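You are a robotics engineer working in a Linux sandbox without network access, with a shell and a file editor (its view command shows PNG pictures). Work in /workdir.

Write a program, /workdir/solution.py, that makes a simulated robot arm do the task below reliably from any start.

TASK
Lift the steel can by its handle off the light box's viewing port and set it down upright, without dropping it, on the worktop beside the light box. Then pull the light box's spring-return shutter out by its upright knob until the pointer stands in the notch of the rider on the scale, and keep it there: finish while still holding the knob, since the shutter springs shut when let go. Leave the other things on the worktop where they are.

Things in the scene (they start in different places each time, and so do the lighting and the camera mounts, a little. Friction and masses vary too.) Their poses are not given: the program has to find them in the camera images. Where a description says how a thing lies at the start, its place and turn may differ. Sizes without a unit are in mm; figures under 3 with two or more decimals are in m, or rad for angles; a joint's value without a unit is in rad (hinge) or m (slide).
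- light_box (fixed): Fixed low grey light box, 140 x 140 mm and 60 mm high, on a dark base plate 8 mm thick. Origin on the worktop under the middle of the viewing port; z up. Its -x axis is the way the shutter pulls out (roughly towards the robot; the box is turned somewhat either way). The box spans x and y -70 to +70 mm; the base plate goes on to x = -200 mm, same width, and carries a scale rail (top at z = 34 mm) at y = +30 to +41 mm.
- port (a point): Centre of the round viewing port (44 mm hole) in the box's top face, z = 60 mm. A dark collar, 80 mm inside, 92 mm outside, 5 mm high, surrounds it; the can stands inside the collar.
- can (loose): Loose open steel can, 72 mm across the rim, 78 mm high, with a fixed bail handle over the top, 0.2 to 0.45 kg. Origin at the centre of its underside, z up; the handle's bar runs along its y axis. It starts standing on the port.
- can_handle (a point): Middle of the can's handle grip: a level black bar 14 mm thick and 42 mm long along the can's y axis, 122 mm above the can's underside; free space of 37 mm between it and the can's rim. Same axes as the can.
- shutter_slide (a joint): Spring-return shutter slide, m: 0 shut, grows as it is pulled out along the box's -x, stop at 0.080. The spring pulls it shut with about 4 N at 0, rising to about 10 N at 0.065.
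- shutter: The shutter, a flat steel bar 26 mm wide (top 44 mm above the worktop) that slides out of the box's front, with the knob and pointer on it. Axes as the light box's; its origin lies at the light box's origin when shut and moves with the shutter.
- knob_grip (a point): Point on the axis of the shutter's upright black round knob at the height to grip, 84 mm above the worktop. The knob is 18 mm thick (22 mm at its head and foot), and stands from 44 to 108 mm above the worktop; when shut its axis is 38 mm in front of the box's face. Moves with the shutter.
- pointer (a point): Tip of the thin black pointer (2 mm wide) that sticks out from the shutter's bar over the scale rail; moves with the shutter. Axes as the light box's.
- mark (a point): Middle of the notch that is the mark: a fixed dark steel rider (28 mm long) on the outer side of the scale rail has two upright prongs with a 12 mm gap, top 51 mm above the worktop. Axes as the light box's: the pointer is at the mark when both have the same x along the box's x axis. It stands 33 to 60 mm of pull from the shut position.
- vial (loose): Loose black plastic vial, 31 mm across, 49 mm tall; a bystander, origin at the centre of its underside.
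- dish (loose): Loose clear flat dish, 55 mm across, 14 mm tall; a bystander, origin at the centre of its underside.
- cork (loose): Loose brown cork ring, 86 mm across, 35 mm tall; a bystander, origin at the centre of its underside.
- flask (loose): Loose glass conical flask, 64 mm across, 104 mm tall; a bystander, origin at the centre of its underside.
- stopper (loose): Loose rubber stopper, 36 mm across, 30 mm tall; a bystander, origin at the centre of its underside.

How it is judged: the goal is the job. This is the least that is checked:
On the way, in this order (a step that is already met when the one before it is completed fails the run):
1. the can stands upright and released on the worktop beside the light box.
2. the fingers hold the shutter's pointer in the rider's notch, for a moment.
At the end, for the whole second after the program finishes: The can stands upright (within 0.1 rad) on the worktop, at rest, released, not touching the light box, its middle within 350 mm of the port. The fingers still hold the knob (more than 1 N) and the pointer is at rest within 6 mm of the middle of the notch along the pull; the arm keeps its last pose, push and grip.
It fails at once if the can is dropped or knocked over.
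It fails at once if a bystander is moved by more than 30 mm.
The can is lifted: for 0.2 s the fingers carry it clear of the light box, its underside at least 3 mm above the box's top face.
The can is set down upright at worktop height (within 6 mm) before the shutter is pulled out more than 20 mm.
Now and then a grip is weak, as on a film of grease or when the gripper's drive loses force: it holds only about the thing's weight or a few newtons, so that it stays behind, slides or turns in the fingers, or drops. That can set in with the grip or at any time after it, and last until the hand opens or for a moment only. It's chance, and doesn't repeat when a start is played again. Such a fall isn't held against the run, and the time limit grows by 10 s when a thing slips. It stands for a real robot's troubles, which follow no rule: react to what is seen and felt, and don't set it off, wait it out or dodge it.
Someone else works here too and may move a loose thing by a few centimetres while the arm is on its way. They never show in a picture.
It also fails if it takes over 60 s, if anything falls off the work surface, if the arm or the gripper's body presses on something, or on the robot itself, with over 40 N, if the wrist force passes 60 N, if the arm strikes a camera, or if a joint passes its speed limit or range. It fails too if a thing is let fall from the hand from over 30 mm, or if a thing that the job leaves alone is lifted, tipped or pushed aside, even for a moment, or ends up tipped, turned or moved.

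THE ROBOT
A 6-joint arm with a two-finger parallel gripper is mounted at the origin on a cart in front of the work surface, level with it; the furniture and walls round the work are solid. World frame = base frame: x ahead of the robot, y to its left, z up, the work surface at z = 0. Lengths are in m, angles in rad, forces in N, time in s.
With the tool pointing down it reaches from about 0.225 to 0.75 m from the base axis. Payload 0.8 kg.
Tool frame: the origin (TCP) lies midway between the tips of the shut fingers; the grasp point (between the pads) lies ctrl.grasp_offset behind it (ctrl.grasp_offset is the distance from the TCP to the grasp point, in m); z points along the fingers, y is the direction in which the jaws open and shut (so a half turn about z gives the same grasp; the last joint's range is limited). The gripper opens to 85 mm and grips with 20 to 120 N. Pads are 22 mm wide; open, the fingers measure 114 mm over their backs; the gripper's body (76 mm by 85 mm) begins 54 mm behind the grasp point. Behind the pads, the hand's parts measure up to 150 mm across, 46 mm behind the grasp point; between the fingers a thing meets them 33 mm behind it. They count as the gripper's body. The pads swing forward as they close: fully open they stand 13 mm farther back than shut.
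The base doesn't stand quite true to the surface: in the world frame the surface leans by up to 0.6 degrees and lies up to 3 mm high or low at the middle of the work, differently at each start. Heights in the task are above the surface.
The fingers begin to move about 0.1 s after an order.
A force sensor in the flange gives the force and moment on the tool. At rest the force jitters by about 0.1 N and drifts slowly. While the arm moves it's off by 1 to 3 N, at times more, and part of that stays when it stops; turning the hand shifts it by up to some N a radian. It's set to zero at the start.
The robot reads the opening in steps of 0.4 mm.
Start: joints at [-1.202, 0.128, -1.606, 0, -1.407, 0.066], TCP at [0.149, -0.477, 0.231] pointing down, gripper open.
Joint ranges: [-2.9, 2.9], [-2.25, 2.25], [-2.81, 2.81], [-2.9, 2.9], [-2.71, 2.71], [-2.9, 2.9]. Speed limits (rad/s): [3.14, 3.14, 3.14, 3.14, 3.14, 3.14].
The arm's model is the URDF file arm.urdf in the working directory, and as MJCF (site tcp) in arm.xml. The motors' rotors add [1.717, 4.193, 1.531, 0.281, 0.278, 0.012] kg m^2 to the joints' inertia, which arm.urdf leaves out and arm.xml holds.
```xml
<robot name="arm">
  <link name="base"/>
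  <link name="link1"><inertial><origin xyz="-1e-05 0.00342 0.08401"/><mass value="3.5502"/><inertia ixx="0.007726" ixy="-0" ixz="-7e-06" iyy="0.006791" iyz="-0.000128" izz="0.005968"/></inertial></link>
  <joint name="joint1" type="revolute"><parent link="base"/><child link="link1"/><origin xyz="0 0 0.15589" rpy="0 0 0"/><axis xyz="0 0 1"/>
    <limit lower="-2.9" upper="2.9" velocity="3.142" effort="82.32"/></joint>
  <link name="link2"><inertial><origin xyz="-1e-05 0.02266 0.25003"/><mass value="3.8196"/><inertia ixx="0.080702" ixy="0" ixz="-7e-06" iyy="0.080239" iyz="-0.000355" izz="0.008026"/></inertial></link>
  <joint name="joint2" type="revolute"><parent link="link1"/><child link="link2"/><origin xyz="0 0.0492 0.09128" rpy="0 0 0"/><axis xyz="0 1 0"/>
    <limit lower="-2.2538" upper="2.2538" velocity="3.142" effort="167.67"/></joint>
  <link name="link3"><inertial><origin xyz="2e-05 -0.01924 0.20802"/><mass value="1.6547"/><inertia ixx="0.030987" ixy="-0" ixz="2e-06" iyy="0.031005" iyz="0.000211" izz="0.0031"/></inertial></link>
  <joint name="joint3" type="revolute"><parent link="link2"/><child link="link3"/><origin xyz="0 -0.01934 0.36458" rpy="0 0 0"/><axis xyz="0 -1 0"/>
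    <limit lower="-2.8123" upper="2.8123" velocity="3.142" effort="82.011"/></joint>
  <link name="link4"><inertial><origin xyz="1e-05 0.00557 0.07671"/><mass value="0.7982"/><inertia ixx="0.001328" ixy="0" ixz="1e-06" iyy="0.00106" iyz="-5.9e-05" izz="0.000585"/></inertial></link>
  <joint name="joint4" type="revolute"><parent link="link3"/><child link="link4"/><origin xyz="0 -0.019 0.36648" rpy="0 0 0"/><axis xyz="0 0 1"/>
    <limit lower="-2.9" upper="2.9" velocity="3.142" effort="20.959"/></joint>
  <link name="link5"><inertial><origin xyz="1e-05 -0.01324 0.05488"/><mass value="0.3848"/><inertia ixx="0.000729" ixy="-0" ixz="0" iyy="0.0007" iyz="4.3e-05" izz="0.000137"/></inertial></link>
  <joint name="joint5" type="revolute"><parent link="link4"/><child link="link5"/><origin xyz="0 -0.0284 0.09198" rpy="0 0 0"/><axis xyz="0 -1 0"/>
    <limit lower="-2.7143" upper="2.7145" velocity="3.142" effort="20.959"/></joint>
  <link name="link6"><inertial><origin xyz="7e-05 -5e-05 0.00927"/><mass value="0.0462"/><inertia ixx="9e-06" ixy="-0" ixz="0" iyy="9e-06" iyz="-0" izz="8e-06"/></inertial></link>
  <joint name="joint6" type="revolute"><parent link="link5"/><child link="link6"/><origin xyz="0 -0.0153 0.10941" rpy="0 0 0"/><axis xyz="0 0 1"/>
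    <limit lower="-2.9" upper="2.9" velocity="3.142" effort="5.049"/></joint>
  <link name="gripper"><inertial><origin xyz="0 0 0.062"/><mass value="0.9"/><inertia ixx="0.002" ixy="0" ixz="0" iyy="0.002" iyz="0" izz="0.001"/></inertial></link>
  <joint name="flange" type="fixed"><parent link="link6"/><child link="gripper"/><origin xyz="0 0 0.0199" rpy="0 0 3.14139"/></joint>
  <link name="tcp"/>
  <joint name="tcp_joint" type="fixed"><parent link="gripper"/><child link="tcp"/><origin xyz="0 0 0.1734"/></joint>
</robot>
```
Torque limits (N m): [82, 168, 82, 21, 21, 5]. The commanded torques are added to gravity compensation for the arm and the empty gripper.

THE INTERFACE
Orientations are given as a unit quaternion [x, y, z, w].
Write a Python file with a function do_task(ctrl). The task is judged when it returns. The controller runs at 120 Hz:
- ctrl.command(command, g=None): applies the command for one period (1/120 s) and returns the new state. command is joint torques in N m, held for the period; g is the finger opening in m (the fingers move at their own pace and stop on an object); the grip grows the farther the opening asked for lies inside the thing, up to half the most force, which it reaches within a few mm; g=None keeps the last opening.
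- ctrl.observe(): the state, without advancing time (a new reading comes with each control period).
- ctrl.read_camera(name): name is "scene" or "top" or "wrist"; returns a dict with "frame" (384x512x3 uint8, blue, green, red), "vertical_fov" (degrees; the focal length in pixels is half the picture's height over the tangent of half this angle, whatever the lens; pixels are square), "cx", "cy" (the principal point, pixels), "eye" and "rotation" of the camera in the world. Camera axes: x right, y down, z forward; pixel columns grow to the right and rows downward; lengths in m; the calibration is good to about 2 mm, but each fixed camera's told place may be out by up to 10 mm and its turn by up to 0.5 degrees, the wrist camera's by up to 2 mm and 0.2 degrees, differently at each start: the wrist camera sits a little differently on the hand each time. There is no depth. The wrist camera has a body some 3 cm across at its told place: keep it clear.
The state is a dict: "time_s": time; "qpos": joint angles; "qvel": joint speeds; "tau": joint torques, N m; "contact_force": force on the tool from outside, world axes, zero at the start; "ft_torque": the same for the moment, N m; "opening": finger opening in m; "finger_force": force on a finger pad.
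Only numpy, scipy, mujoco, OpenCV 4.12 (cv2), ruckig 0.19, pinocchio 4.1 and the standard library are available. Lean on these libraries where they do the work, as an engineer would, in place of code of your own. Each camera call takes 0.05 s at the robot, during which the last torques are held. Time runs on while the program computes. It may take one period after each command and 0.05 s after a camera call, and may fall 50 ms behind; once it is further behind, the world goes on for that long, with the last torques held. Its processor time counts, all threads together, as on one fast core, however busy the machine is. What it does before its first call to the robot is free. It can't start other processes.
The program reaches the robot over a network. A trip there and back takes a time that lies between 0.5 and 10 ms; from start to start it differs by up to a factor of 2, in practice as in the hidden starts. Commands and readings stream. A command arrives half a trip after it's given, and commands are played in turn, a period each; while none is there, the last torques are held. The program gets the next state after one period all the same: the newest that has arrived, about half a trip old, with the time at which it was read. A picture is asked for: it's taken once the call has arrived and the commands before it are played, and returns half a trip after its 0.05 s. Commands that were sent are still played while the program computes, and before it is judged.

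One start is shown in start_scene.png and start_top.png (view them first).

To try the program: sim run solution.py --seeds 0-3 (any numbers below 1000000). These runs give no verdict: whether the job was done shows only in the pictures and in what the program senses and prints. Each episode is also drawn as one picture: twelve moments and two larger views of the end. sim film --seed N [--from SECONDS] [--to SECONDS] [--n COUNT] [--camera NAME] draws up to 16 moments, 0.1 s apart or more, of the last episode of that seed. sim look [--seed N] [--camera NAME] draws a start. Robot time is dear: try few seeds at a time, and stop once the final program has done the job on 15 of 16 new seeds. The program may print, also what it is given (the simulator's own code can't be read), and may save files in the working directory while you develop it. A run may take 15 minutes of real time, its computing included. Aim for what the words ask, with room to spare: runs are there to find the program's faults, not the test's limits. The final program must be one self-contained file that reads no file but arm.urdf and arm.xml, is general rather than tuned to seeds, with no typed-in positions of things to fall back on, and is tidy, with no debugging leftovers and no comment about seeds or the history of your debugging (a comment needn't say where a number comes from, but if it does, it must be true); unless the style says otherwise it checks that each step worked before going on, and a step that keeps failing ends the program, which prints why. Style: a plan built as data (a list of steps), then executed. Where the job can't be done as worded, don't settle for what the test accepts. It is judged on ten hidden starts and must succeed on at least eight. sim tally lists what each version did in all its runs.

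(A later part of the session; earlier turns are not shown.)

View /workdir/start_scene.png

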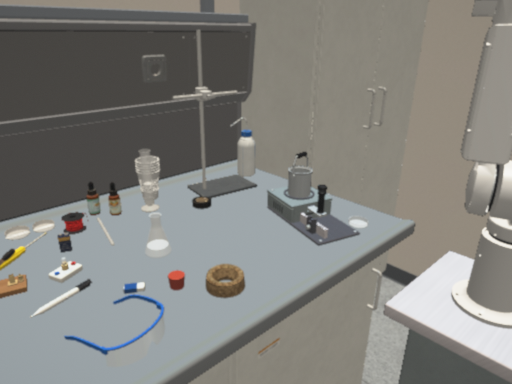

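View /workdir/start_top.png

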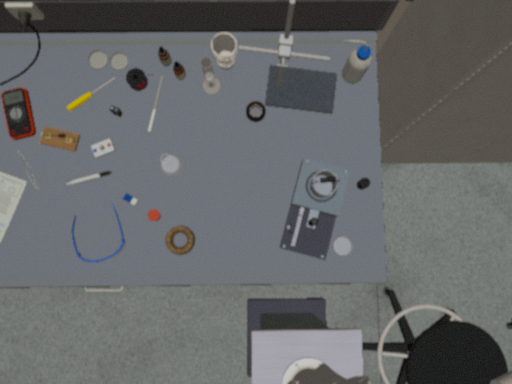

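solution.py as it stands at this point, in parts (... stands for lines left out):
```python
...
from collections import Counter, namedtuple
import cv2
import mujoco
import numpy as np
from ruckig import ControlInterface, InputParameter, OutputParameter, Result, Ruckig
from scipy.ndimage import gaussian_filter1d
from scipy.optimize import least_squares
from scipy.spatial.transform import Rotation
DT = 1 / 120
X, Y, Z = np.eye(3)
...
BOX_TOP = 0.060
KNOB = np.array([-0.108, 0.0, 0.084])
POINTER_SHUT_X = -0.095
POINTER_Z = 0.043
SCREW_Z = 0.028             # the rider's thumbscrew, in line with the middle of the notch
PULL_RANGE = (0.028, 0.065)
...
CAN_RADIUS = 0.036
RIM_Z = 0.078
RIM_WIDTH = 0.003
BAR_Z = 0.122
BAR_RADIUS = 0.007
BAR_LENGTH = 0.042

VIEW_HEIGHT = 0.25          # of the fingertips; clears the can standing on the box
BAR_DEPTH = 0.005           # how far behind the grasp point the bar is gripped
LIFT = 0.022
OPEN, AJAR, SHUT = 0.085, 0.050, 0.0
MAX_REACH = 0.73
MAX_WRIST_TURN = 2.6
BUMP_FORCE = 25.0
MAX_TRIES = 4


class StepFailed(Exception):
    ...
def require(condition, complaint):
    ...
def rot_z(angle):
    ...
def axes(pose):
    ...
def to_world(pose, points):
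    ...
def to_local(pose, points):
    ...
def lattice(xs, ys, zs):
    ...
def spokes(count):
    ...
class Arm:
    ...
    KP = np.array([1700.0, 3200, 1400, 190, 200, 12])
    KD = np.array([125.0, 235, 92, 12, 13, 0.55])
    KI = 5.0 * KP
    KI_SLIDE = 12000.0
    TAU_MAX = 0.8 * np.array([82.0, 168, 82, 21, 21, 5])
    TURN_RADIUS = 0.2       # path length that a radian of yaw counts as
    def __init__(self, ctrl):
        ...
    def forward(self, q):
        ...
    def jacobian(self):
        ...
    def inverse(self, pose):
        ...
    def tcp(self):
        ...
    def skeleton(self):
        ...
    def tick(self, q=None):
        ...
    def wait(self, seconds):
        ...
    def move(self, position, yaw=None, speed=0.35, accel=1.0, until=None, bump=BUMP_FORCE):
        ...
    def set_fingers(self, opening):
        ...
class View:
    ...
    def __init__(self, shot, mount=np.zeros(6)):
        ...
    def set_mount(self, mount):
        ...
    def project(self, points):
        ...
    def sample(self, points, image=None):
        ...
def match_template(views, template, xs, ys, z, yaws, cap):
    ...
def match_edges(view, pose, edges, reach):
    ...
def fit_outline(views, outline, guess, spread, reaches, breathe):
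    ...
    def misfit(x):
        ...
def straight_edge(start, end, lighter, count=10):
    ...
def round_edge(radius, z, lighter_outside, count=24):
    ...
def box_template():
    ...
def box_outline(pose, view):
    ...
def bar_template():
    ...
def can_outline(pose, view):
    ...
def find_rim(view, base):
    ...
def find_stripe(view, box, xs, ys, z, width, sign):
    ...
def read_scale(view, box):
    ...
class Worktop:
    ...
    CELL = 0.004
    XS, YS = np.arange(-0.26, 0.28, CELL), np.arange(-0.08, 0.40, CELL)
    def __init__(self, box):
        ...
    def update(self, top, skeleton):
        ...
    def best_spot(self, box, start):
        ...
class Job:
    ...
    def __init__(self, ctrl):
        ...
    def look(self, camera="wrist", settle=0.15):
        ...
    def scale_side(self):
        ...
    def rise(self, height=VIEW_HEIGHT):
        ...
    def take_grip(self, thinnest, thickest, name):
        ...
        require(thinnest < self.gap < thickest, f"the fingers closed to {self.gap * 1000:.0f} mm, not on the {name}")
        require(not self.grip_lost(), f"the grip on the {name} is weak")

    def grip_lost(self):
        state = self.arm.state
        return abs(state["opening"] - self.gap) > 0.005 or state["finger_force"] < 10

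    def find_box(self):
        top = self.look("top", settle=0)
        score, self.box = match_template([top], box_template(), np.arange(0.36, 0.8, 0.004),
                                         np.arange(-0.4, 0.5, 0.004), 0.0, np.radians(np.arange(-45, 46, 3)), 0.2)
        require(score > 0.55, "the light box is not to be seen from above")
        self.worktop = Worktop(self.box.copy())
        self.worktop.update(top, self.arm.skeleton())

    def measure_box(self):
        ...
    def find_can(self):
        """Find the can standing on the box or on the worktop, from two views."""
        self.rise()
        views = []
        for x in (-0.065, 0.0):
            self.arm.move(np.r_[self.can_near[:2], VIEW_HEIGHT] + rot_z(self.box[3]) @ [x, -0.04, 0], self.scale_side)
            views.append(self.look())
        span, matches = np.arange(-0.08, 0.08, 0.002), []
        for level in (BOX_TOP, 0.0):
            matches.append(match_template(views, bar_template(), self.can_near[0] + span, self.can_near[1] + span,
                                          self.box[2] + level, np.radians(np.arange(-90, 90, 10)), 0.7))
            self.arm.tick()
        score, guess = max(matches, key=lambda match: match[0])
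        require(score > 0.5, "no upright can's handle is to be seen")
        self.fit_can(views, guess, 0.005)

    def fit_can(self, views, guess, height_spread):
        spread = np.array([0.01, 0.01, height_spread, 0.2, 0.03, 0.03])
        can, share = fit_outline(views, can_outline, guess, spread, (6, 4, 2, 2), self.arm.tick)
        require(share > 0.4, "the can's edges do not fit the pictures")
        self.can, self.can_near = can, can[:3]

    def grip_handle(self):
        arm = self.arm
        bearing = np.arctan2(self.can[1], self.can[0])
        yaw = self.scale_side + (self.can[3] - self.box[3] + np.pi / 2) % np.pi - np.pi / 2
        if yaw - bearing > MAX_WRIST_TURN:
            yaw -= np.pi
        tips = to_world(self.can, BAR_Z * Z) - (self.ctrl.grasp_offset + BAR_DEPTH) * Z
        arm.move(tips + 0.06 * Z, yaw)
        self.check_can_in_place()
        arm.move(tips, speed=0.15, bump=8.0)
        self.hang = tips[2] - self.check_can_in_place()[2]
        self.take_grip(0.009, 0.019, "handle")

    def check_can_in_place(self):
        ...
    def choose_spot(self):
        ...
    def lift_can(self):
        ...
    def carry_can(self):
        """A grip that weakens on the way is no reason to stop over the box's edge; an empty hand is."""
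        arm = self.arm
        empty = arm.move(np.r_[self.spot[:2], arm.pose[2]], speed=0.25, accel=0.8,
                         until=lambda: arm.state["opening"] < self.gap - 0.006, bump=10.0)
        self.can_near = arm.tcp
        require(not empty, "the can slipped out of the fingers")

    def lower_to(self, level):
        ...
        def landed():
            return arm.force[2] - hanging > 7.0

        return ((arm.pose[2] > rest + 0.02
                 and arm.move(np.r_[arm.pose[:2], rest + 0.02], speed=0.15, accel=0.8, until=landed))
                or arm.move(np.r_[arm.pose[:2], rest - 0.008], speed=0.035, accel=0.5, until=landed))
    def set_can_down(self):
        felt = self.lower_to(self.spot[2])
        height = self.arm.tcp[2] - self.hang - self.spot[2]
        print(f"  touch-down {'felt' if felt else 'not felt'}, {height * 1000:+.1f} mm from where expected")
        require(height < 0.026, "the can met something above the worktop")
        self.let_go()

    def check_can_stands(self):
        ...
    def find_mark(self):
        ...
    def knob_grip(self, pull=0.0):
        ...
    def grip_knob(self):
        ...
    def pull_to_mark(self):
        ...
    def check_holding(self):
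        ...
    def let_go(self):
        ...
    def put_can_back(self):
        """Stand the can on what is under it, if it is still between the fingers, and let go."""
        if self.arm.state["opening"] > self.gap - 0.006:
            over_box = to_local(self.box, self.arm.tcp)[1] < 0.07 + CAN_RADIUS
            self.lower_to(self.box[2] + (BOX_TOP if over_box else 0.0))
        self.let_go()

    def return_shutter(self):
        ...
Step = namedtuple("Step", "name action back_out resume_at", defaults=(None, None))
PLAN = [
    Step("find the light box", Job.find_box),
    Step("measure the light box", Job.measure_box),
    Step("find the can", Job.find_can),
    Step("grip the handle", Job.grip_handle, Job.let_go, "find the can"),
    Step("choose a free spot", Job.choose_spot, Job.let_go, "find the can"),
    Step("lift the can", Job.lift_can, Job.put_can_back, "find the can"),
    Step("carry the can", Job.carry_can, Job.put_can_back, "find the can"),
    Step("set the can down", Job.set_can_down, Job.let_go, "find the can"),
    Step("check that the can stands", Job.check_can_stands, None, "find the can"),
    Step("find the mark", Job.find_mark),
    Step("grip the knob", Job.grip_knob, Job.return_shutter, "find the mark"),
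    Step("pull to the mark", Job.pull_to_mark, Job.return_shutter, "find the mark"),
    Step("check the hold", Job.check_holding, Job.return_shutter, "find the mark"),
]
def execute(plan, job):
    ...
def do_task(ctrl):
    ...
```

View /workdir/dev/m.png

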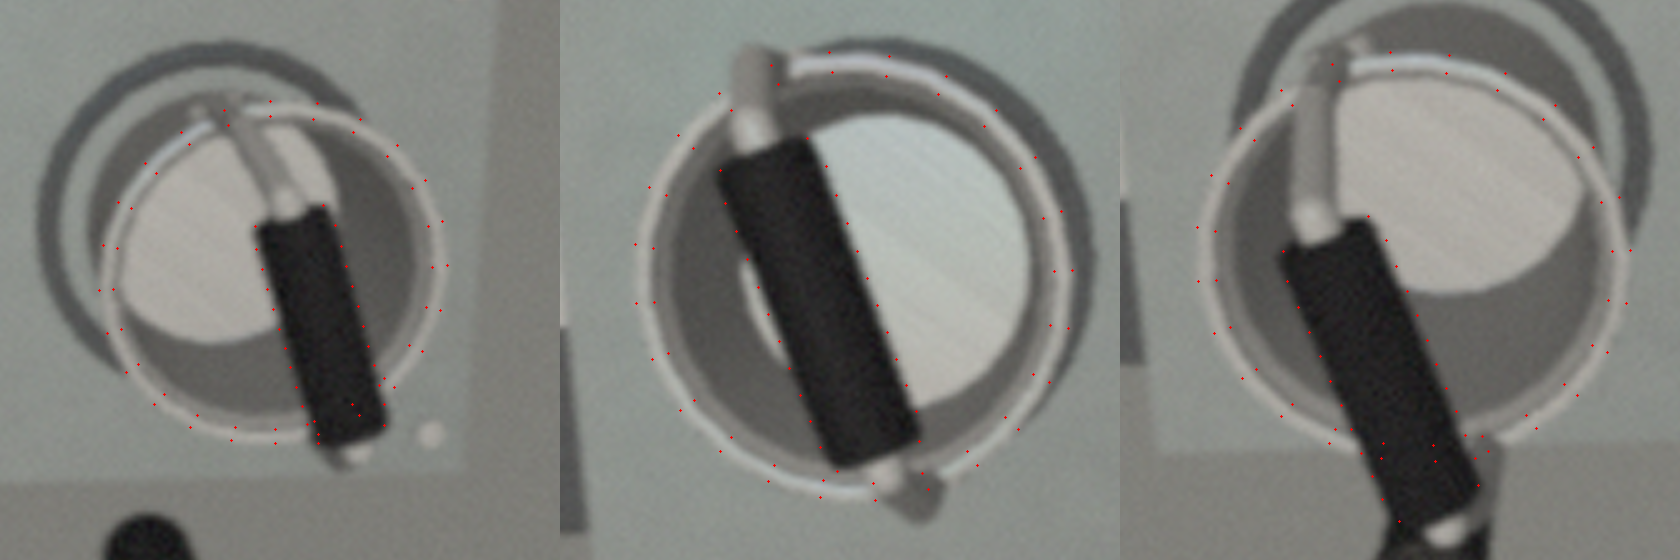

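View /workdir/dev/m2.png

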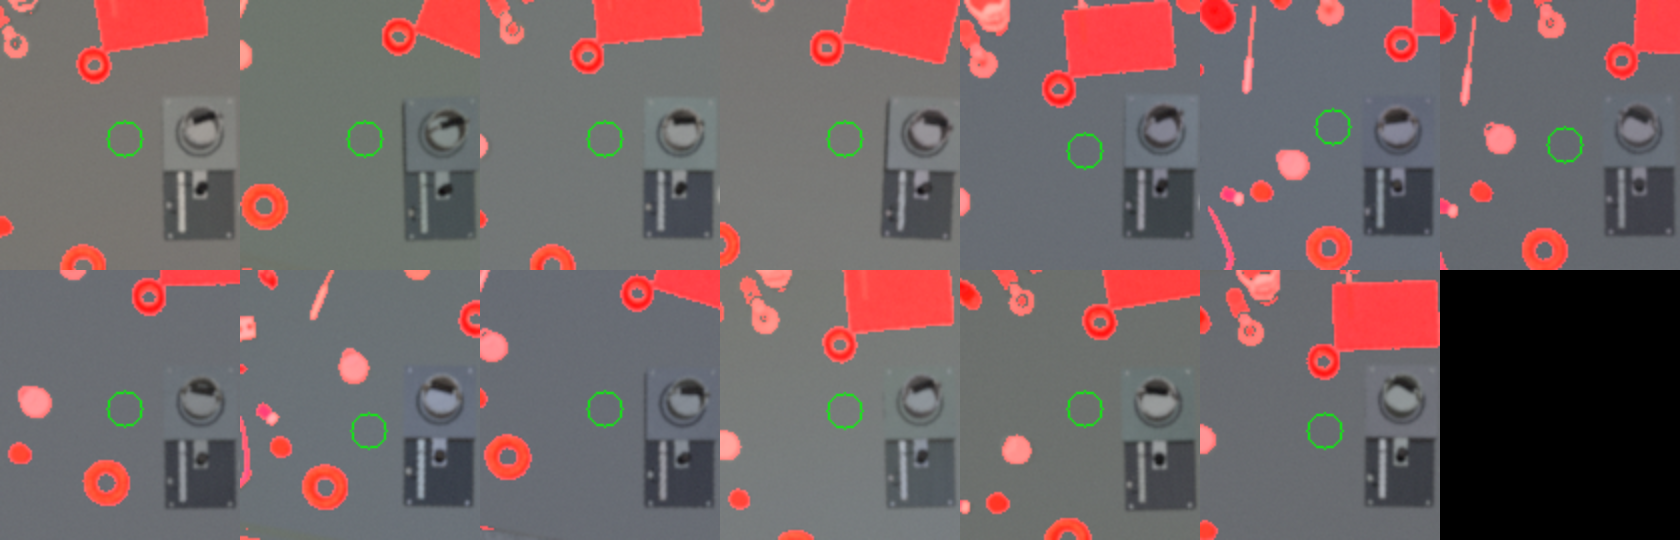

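```bash
cd /workdir; cat > dev/rec.py <<'E'

import pickle as _pk
_do_task = do_task
class _Rec:
    def __init__(s,c): s.c=c; s.grasp_offset=c.grasp_offset; s.log=[]; s.shots=[]
    def observe(s): return s.c.observe()
    def command(s,t,g=None):
        st=s.c.command(t,g); s.log.append(np.r_[st['time_s'],st['qpos'],st['contact_force'],st['opening'],st['finger_force'],g,t,st['ft_torque']]); return st
    def read_camera(s,n):
        r=s.c.read_camera(n); s.shots.append((n,s.c.observe()['time_s'],r)); return r
_require=require
def _wrap(name,fmt):
    f=globals()[name]
    def g(*a,**k):
        r=f(*a,**k); print('     ',name,fmt(a,r)); return r
    globals()[name]=g
_wrap('fit_outline',lambda a,r:(np.round(r[0],4).tolist(),round(float(r[1]),2)))
_wrap('match_template',lambda a,r:round(float(r[0]),2))
_wrap('find_rim',lambda a,r:np.round((r-a[1])*1000,1))
def do_task(ctrl):
    r=_Rec(ctrl)
    try: _do_task(r)
    finally:
        tag='%d'%(abs(r.shots[0][2]['eye'][0]*1e7)%1e5); print('tag',tag)
        _pk.dump(dict(log=np.array(r.log),shots=r.shots),open('dev/run_%s.pkl'%tag,'wb'))
E
cat solution.py dev/rec.py > dev/run.py; sim run dev/run.py --seeds 0-1
```

```text
seed 0: ran (23.72 s, 0.33 s of it while the program computed)
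  peaks (forces smoothed over 0.04 s; joint_speed as a share of its limit): {'wrist_N': 11.35, 'joint_speed': 0.64}
  printed:
      0.0 s  find the light box
          match_template 0.96
      0.1 s  measure the light box
          match_template 0.8
          fit_outline ([0.599, -0.0123, -0.0002, -0.2907, 0.0092, 0.0009, 0.0002, 0.0006, 0.0025, 0.0, -0.0018, -0.0003], 0.87)
      5.0 s  find the can
          match_template 1.0
          match_template 0.61
          fit_outline ([0.6001, -0.0118, 0.0607, 0.0236, 0.0167, 0.0016], 0.78)
      6.6 s  grip the handle
          find_rim [ 0. -0. -0.]
          find_rim [ 0. -0. -0.]
      9.4 s  choose a free spot
      the spot leaves 90 mm round the can
      9.4 s  lift the can
          find_rim [ 0.   1.5 -0. ]
     10.1 s  carry the can
     11.2 s  set the can down
      touch-down felt, +0.4 mm from where expected
     13.7 s  check that the can stands
          match_template 0.52
          match_template 1.0
          fit_outline ([0.6418, 0.1317, 0.0006, 0.0223, 0.0176, 0.0012], 0.74)
      the can stands at [ -0. 150.  -1.] mm in the box's frame, leaning 0.02 rad
     16.4 s  find the mark
      the notch is 38.3 mm of pull away
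     18.5 s  grip the knob
     20.4 s  pull to the mark
      the pointer is +0.5 mm from the middle of the notch
     21.8 s  check the hold
    Done: the can stands on the worktop and the pointer is held in the notch.
    tag 69583
seed 1: ran (23.64 s, 0.32 s of it while the program computed)
  peaks (forces smoothed over 0.04 s; joint_speed as a share of its limit): {'wrist_N': 11.15, 'joint_speed': 0.65}
  printed:
      0.0 s  find the light box
          match_template 0.97
      0.1 s  measure the light box
          match_template 0.71
          fit_outline ([0.6258, 0.016, -0.0029, 0.2723, 0.0071, 0.0073, 0.0004, 0.0008, 0.0009, 0.0015, -0.0014, -0.0007], 0.85)
      4.9 s  find the can
          match_template 0.82
          match_template 0.57
          fit_outline ([0.626, 0.016, 0.0587, 0.5182, 0.0096, 0.0085], 0.92)
      6.5 s  grip the handle
          find_rim [ 0. -0. -0.]
          find_rim [ 0. -0. -0.]
      9.1 s  choose a free spot
      the spot leaves 128 mm round the can
      9.2 s  lift the can
          find_rim [ 0. -0. -0.]
      9.8 s  carry the can
     10.9 s  set the can down
      touch-down felt, +0.8 mm from where expected
     13.4 s  check that the can stands
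          match_template 0.65
          match_template 0.84
          fit_outline ([0.5851, 0.1593, -0.0017, 0.5211, 0.0117, 0.0072], 0.89)
      the can stands at [ -1. 149.   0.] mm in the box's frame, leaning 0.01 rad
     16.1 s  find the mark
      the notch is 51.5 mm of pull away
     18.2 s  grip the knob
     20.1 s  pull to the mark
      the pointer is -0.3 mm from the middle of the notch
     21.7 s  check the hold
    Done: the can stands on the worktop and the pointer is held in the notch.
    tag 33323
seed 0 drawn, picture: /workdir/pics/film_4_0.png
seed 1 drawn, picture: /workdir/pics/film_4_1.png
2 run
```

View /workdir/pics/film_4_1.png

```bash
cd /workdir; cat > dev/plot.py <<'E'
import sys,pickle,cv2,numpy as np
d=pickle.load(open('dev/run_%s.pkl'%sys.argv[1],'rb'))
W=[cv2.putText(cv2.resize(s[2]['frame'],(400,300),interpolation=cv2.INTER_AREA),'%.1f'%s[1],(5,20),0,.6,(0,255,255)) for s in d['shots'] if s[0]=='wrist'][3:]
W+= [W[0]*0]*(-len(W)%4)
L=d['log']; im=np.full((500,1600,3),255,np.uint8); T=L[-1,0]
for t in range(int(T)+1): x=int(t/T*1600); cv2.line(im,(x,0),(x,500),(220,220,220)); cv2.putText(im,str(t),(x,495),0,.4,(0,0,0))
for y in range(0,500,50): cv2.line(im,(0,y),(1600,y),(220,220,220))
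for v,c in ((L[:,7]*10,(0,0,255)),(L[:,8]*10,(0,160,0)),(L[:,9]*10,(255,0,0)),(L[:,10]*2000,(0,0,0)),(L[:,11]*3,(200,0,200))):
    cv2.polylines(im,[np.c_[L[:,0]/T*1600,250-v].astype(np.int32)],False,c)
cv2.imwrite('dev/m.png',np.vstack([np.hstack(W[k:k+4]) for k in range(0,len(W),4)]+[im]))
E
python dev/plot.py 33323
```

View /workdir/dev/m.png

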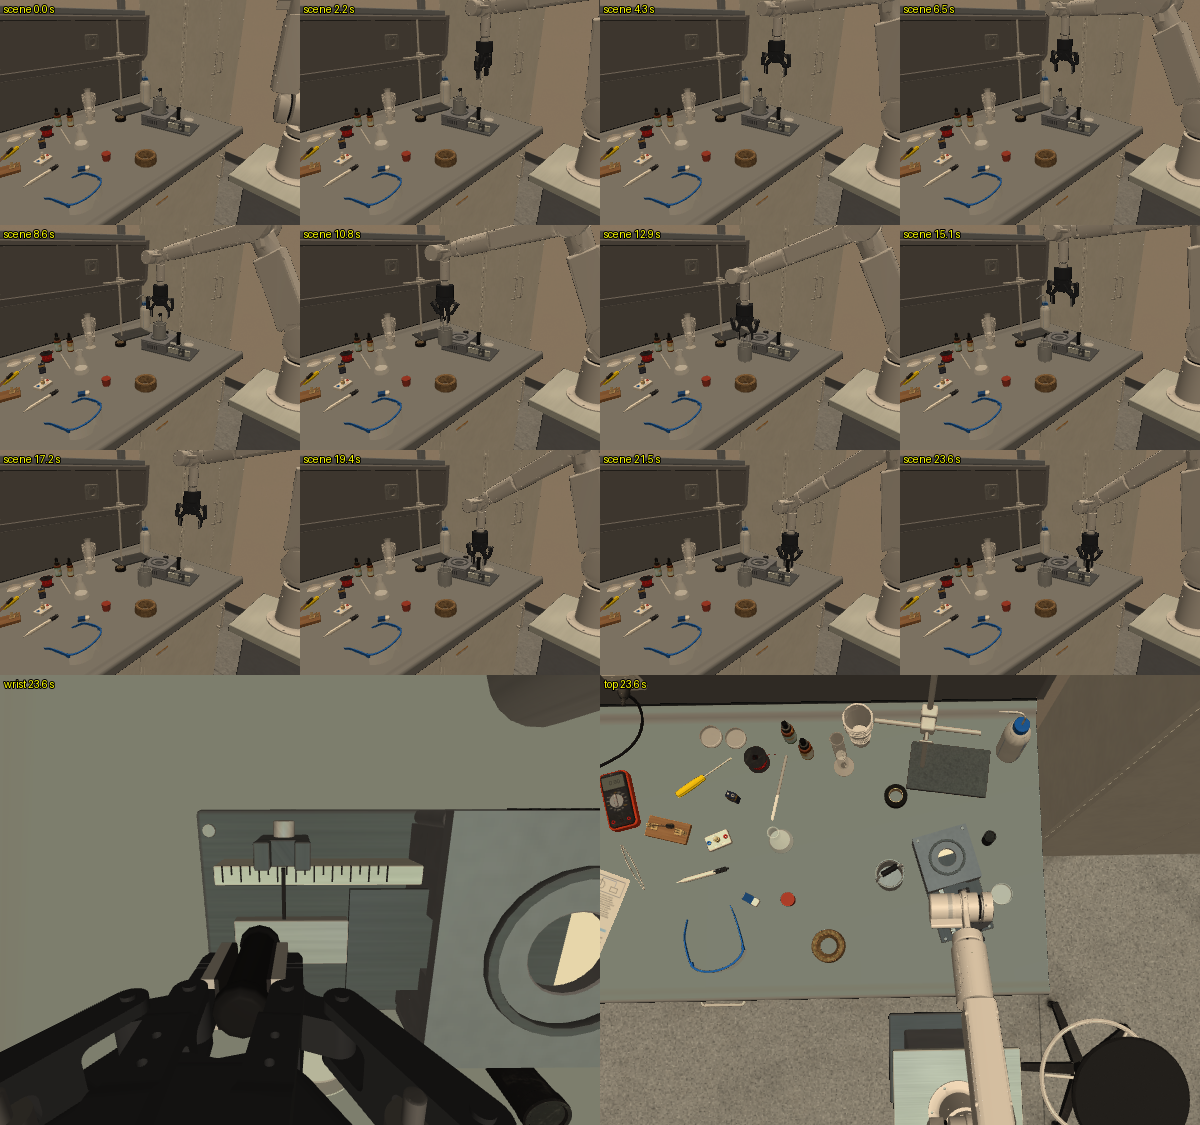

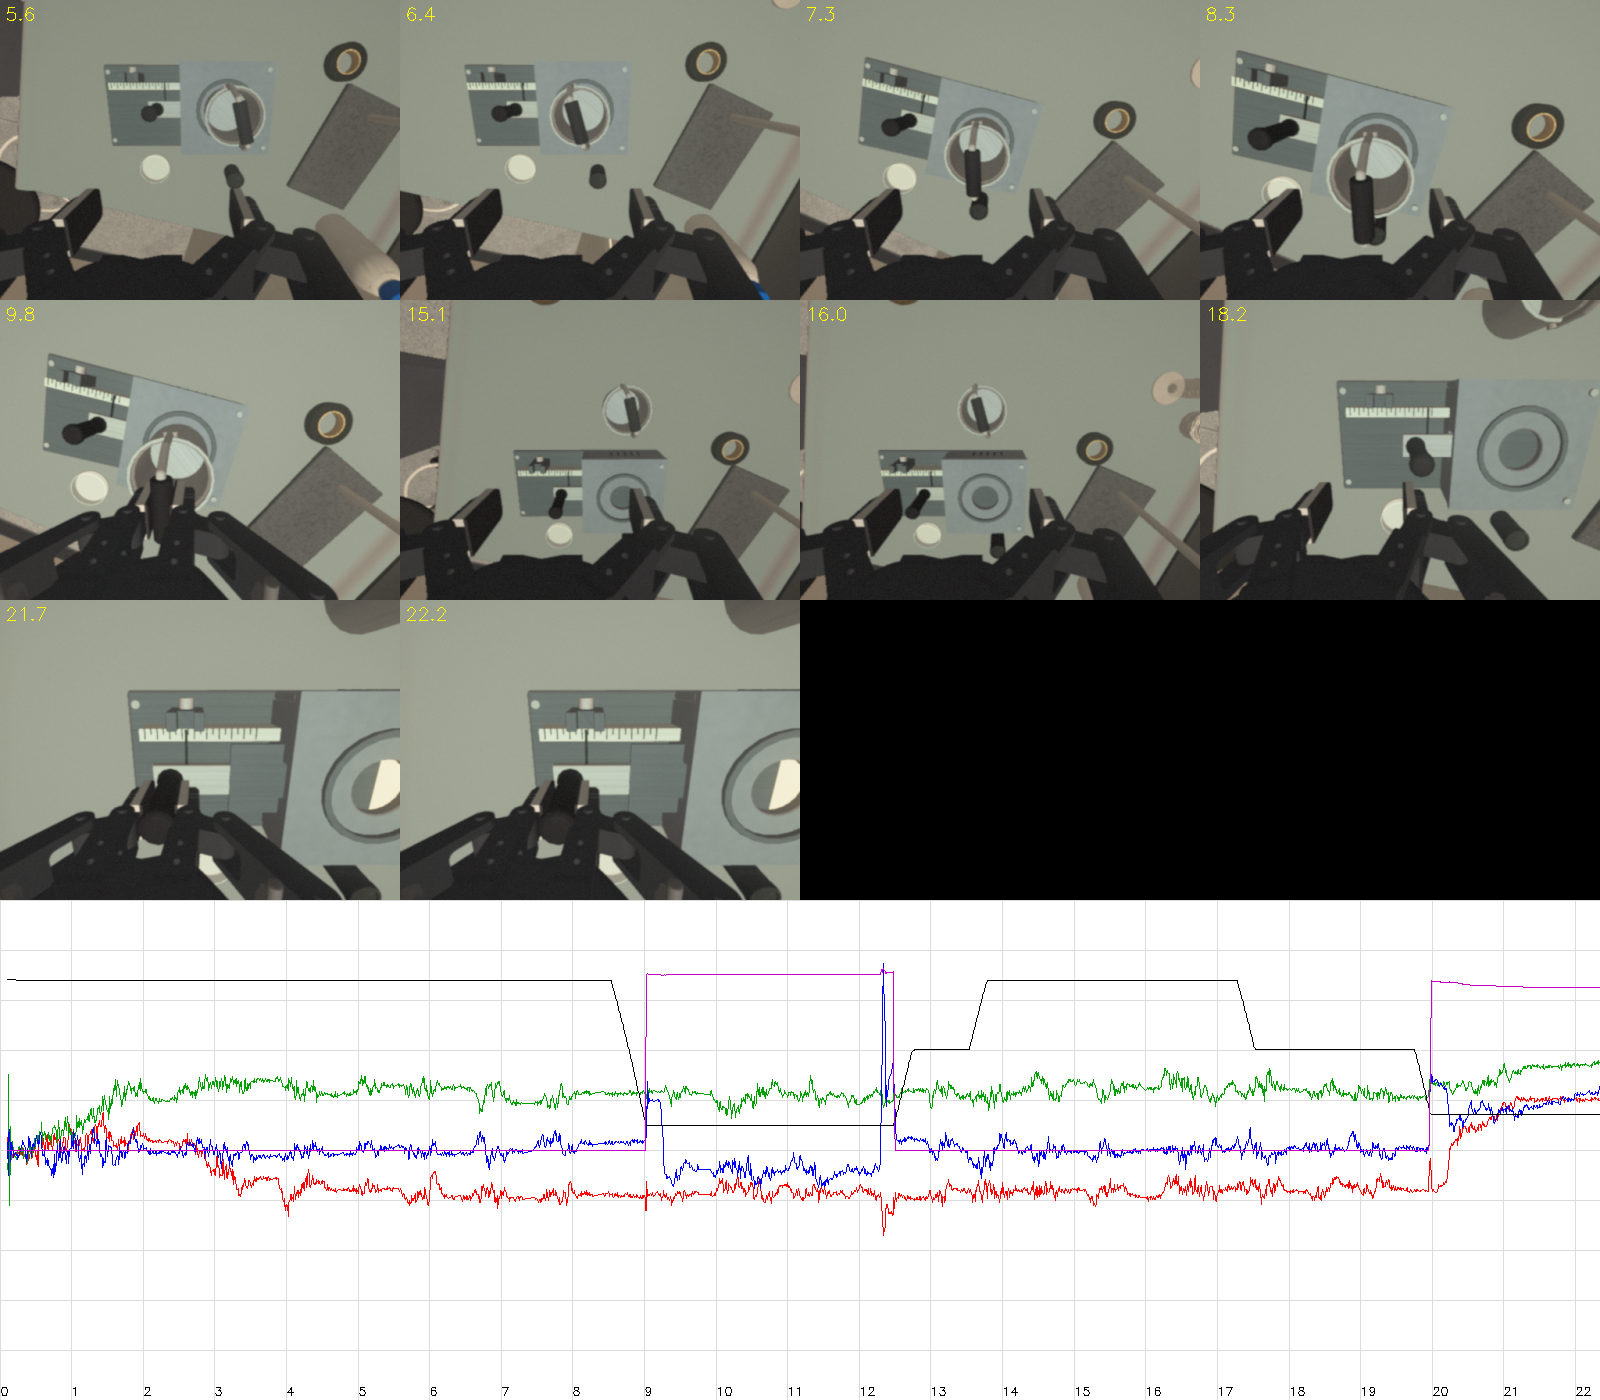

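```bash
cd /workdir; python - <<'E'
s=open('solution.py').read()
def rep(a,b):
    global s
    assert s.count(a)==1,a
    s=s.replace(a,b)
a=s.index("        span, matches = np.arange(-0.08"); b=s.index("    def grip_handle")
s=s[:a]+'''        span, fits = np.arange(-0.08, 0.08, 0.002), []
        spread = np.array([0.01, 0.01, 0.005, 0.2, 0.04, 0.04])
        for level in (BOX_TOP, 0.0):
            _, guess = match_template(views, bar_template(), self.can_near[0] + span, self.can_near[1] + span,
                                      self.box[2] + level, np.radians(np.arange(-90, 90, 10)), 0.7)
            fits.append(fit_outline(views, can_outline, guess, spread, (6, 4, 2, 2), self.arm.tick))
        can, share = max(fits, key=lambda fit: fit[1])
        require(share > 0.5, "no upright can is to be seen")
        self.can, self.can_near = can, can[:3]

'''+s[b:]
rep("for x in (-0.065, 0.0):","for x in (-0.075, -0.01):")
rep("MAX_REACH = 0.73","MAX_REACH = 0.715")
rep('''    def find_box(self):''','''    def hand_empty(self):
        return self.arm.state["opening"] < self.gap - 0.006

    def find_box(self):''')
rep('''        empty = arm.move(np.r_[self.spot[:2], arm.pose[2]], speed=0.25, accel=0.8,
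                         until=lambda: arm.state["opening"] < self.gap - 0.006, bump=10.0)
        self.can_near = arm.tcp
        require(not empty, "the can slipped out of the fingers")''','''        arm.move(np.r_[self.spot[:2], arm.pose[2]], speed=0.25, accel=0.8, until=self.hand_empty, bump=10.0)
        self.can_near = arm.tcp
        require(not self.hand_empty(), "the can slipped out of the fingers")''')
rep("return arm.force[2] - hanging > 7.0","return arm.force[2] - hanging > 6.0 or self.hand_empty()")
rep("speed=0.035, accel=0.5","speed=0.028, accel=0.5")
rep('''        height = self.arm.tcp[2]''','''        require(not self.hand_empty(), "the can slipped out of the fingers")
        height = self.arm.tcp[2]''')
rep('''        if self.arm.state["opening"] > self.gap - 0.006:''','''        if not self.hand_empty():''')
open('solution.py','w').write(s)
E
sed -i "s/^_wrap('find_rim'.*/&\n_wrap('find_stripe',lambda a,r:np.round(r,3))/" dev/rec.py
python - <<'E'
s=open('/workdir/dev/rec.py').read()
s=s.replace("_require=require\n","""_require=require
def require(c,m):
    if 'rim is not' in m:
        import sys; print('      rim score %.2f'%sys._getframe(1).f_locals['score'].max())
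    _require(c,m)
""")
open('/workdir/dev/rec.py','w').write(s)
E
cat solution.py dev/rec.py > dev/run.py; sim run dev/run.py --seeds 4-8
```

```text
seed 4: ran (24.01 s, 0.27 s of it while the program computed)
  peaks (forces smoothed over 0.04 s; joint_speed as a share of its limit): {'wrist_N': 11.45, 'joint_speed': 0.64}
  printed:
      0.0 s  find the light box
          match_template 0.99
      0.1 s  measure the light box
          match_template 0.74
          fit_outline ([0.6606, -0.0305, -0.0011, -0.2484, 0.0026, 0.001, -0.0006, -0.001, 0.0016, 0.0008, -0.0008, -0.0004], 0.86)
      5.0 s  find the can
          match_template 0.85
          fit_outline ([0.6596, -0.0281, 0.0604, 0.1449, 0.0081, 0.0099], 0.85)
          match_template 0.64
          fit_outline ([0.6511, -0.0307, -0.0028, -1.5798, -0.1244, 0.204], 0.25)
      6.8 s  grip the handle
          rim score 0.49
          find_rim [ 0. -0. -0.]
          rim score 0.54
          find_rim [ 0. -0. -0.]
      9.4 s  choose a free spot
      the spot leaves 61 mm round the can
      9.5 s  lift the can
          rim score 0.38
          find_rim [0.  1.5 2. ]
     10.1 s  carry the can
     11.2 s  set the can down
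      touch-down felt, +0.8 mm from where expected
     13.8 s  check that the can stands
          match_template 0.59
          fit_outline ([0.6601, 0.0695, 0.0437, 1.3148, 0.0276, 0.1233], 0.21)
          match_template 0.85
          fit_outline ([0.6687, 0.1206, -0.0021, 0.1488, 0.0101, 0.0114], 0.7)
      the can stands at [-29. 148.  -1.] mm in the box's frame, leaning 0.02 rad
     16.7 s  find the mark
          find_stripe [-0.095  0.195]
          find_stripe [-0.138  0.48 ]
      the notch is 43.5 mm of pull away
     18.7 s  grip the knob
     20.6 s  pull to the mark
          find_stripe [-0.138  0.214]
          find_stripe [-0.138  0.5  ]
      the pointer is +0.3 mm from the middle of the notch
     22.1 s  check the hold
          find_stripe [-0.138  0.219]
          find_stripe [-0.138  0.501]
    Done: the can stands on the worktop and the pointer is held in the notch.
    tag 25845
seed 5: ran (21.54 s, 0.25 s of it while the program computed)
  peaks (forces smoothed over 0.04 s; joint_speed as a share of its limit): {'wrist_N': 5.52, 'joint_speed': 0.63}
  printed:
      0.0 s  find the light box
          match_template 0.9
      0.1 s  measure the light box
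          match_template 0.73
          fit_outline ([0.6144, 0.1673, -0.0048, -0.1267, 0.0137, 0.002, -0.0009, -0.0002, -0.0009, -0.0001, 0.0004, -0.0003], 0.83)
      5.3 s  find the can
          match_template 0.91
          fit_outline ([0.6122, 0.1655, 0.0582, 0.0198, 0.0144, 0.003], 0.82)
          match_template 0.67
          fit_outline ([0.6081, 0.1617, 0.0067, -1.5877, -0.0408, 0.1678], 0.29)
      7.2 s  grip the handle
          rim score 0.75
          find_rim [ 0.  0. -0.]
          rim score 0.70
          find_rim [ 0.  0. -0.]
      9.8 s  choose a free spot
      the spot leaves 38 mm round the can
      9.9 s  lift the can
          rim score 0.58
          find_rim [ 0.  0. -2.]
     10.5 s  carry the can
     11.5 s  set the can down
      touch-down felt, +2.2 mm from where expected
     14.1 s  check that the can stands
          match_template 0.79
          fit_outline ([0.6226, 0.2704, 0.0615, -1.6927, -0.0028, -0.066], 0.23)
          match_template 0.87
          fit_outline ([0.6508, 0.2973, -0.0026, 0.0109, 0.0133, 0.0049], 0.68)
      the can stands at [ 20. 134.   0.] mm in the box's frame, leaning 0.01 rad
     17.0 s  find the mark
          find_stripe [-0.095  0.125]
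          find_stripe [-0.153  0.577]
      failed: the pointer is not to be seen
     19.1 s  find the mark
          find_stripe [-0.095  0.128]
          find_stripe [-0.153  0.577]
      failed: the pointer is not to be seen
     19.4 s  find the mark
          find_stripe [-0.095  0.127]
          find_stripe [-0.153  0.58 ]
      failed: the pointer is not to be seen
     19.6 s  find the mark
          find_stripe [-0.095  0.13 ]
          find_stripe [-0.153  0.579]
      failed: the pointer is not to be seen
    Gave up: 'find the mark' failed 4 times: the pointer is not to be seen
    tag 91588
seed 6: ran (24.31 s, 0.24 s of it while the program computed)
  peaks (forces smoothed over 0.04 s; joint_speed as a share of its limit): {'wrist_N': 10.71, 'joint_speed': 0.64}
  printed:
      0.0 s  find the light box
          match_template 0.92
      0.1 s  measure the light box
          match_template 0.77
          fit_outline ([0.6471, 0.1183, -0.0005, -0.074, 0.0034, 0.0075, -0.0002, -0.0, 0.0008, -0.0, -0.0011, -0.0003], 0.87)
      5.2 s  find the can
          match_template 0.98
          fit_outline ([0.6471, 0.119, 0.0616, -0.529, -0.0008, 0.0095], 0.74)
          match_template 0.61
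          fit_outline ([0.5683, 0.171, 0.0114, -1.4495, -0.0171, -0.0048], 0.17)
      7.1 s  grip the handle
          rim score 0.77
          find_rim [ 0.  0. -0.]
          rim score 0.75
          find_rim [ 0.  0. -0.]
      9.8 s  choose a free spot
      the spot leaves 68 mm round the can
      9.9 s  lift the can
          rim score 0.54
          find_rim [ 0.  0. -0.]
     10.5 s  carry the can
     11.6 s  set the can down
      touch-down felt, +1.8 mm from where expected
     14.2 s  check that the can stands
          match_template 0.72
          fit_outline ([0.6448, 0.2251, -0.0072, -1.6678, -0.0651, 0.1025], 0.31)
          match_template 0.98
          fit_outline ([0.6575, 0.2664, 0.0006, -0.5307, -0.0004, 0.0102], 0.71)
      the can stands at [ -1. 149.   1.] mm in the box's frame, leaning 0.01 rad
     17.1 s  find the mark
          find_stripe [-0.095  0.18 ]
          find_stripe [-0.128  0.61 ]
      the notch is 33.3 mm of pull away
     19.1 s  grip the knob
     21.1 s  pull to the mark
          find_stripe [-0.128  0.257]
          find_stripe [-0.128  0.615]
      the pointer is +0.0 mm from the middle of the notch
     22.4 s  check the hold
          find_stripe [-0.128  0.267]
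          find_stripe [-0.128  0.617]
    Done: the can stands on the worktop and the pointer is held in the notch.
    tag 53659
seed 7: ran (24.77 s, 0.31 s of it while the program computed)
  peaks (forces smoothed over 0.04 s; joint_speed as a share of its limit): {'wrist_N': 13.37, 'joint_speed': 0.64}
  printed:
      0.0 s  find the light box
          match_template 0.92
      0.1 s  measure the light box
          match_template 0.69
          fit_outline ([0.5721, 0.0793, -0.0007, -0.163, 0.0135, -0.0076, -0.0005, -0.0013, 0.0023, 0.0012, -0.0013, -0.0004], 0.88)
      5.1 s  find the can
          match_template 0.93
          fit_outline ([0.5731, 0.0803, 0.0607, -0.3679, 0.0143, 0.0029], 0.76)
          match_template 0.68
          fit_outline ([0.5653, 0.0751, 0.0026, -1.5619, -0.0872, 0.1718], 0.33)
      7.0 s  grip the handle
          rim score 0.69
          find_rim [ 0.  0. -0.]
          rim score 0.69
          find_rim [ 0.  0. -0.]
      9.6 s  choose a free spot
      the spot leaves 70 mm round the can
      9.7 s  lift the can
          rim score 0.51
          find_rim [ 0.  0. -2.]
     10.3 s  carry the can
     11.4 s  set the can down
      touch-down felt, +0.8 mm from where expected
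     14.0 s  check that the can stands
          match_template 0.75
          fit_outline ([0.5707, 0.1751, 0.0441, -1.7934, -0.2264, -0.1453], 0.23)
          match_template 0.9
          fit_outline ([0.5979, 0.2268, 0.0005, -0.3687, 0.0161, -0.003], 0.67)
      the can stands at [  1. 150.  -1.] mm in the box's frame, leaning 0.02 rad
     16.9 s  find the mark
          find_stripe [-0.095  0.145]
          find_stripe [-0.147  0.517]
      failed: the pointer is not to be seen
     18.9 s  find the mark
          find_stripe [-0.095  0.152]
          find_stripe [-0.147  0.516]
      the notch is 51.8 mm of pull away
     19.2 s  grip the knob
     21.2 s  pull to the mark
          find_stripe [-0.146  0.176]
          find_stripe [-0.147  0.554]
      the pointer is +0.3 mm from the middle of the notch
     22.8 s  check the hold
          find_stripe [-0.146  0.179]
          find_stripe [-0.147  0.553]
    Done: the can stands on the worktop and the pointer is held in the notch.
    tag 45981
seed 8: ran (24.05 s, 0.26 s of it while the program computed)
  peaks (forces smoothed over 0.04 s; joint_speed as a share of its limit): {'wrist_N': 10.89, 'joint_speed': 0.64}
  printed:
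      0.0 s  find the light box
          match_template 0.88
      0.1 s  measure the light box
          match_template 0.75
          fit_outline ([0.6135, 0.1801, -0.0023, 0.1733, 0.0052, -0.0009, -0.0, -0.0006, -0.0006, 0.0008, -0.0011, -0.0006], 0.85)
      5.2 s  find the can
          match_template 0.97
          fit_outline ([0.613, 0.1791, 0.0592, -0.0967, 0.0062, 0.0075], 0.77)
          match_template 0.67
          fit_outline ([0.6093, 0.1737, 0.0055, -1.1756, -0.0444, 0.1707], 0.27)
      7.0 s  grip the handle
          rim score 0.74
          find_rim [ 0.  0. -0.]
          rim score 0.75
          find_rim [ 0.  0. -0.]
      9.6 s  choose a free spot
      the spot leaves 59 mm round the can
      9.6 s  lift the can
          rim score 0.53
          find_rim [ 0.  0. -0.]
     10.3 s  carry the can
     11.4 s  set the can down
      touch-down felt, +0.9 mm from where expected
     14.0 s  check that the can stands
          match_template 0.69
          fit_outline ([0.5647, 0.268, 0.0436, -1.2651, -0.0854, -0.1008], 0.19)
          match_template 0.97
          fit_outline ([0.5413, 0.3153, -0.0034, -0.0954, 0.0142, 0.0096], 0.66)
      the can stands at [-48. 146.  -2.] mm in the box's frame, leaning 0.02 rad
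     16.9 s  find the mark
          find_stripe [-0.095  0.189]
          find_stripe [-0.132  0.618]
      the notch is 36.5 mm of pull away
     18.8 s  grip the knob
     20.8 s  pull to the mark
          find_stripe [-0.132  0.199]
          find_stripe [-0.132  0.633]
      the pointer is +0.0 mm from the middle of the notch
     22.1 s  check the hold
          find_stripe [-0.132  0.201]
          find_stripe [-0.132  0.634]
    Done: the can stands on the worktop and the pointer is held in the notch.
    tag 40784
seed 4 drawn, picture: /workdir/pics/film_9_4.png
seed 5 drawn, picture: /workdir/pics/film_9_5.png
seed 6 drawn, picture: /workdir/pics/film_9_6.png
seed 7 drawn, picture: /workdir/pics/film_9_7.png
seed 8 drawn, picture: /workdir/pics/film_9_8.png
5 run
```

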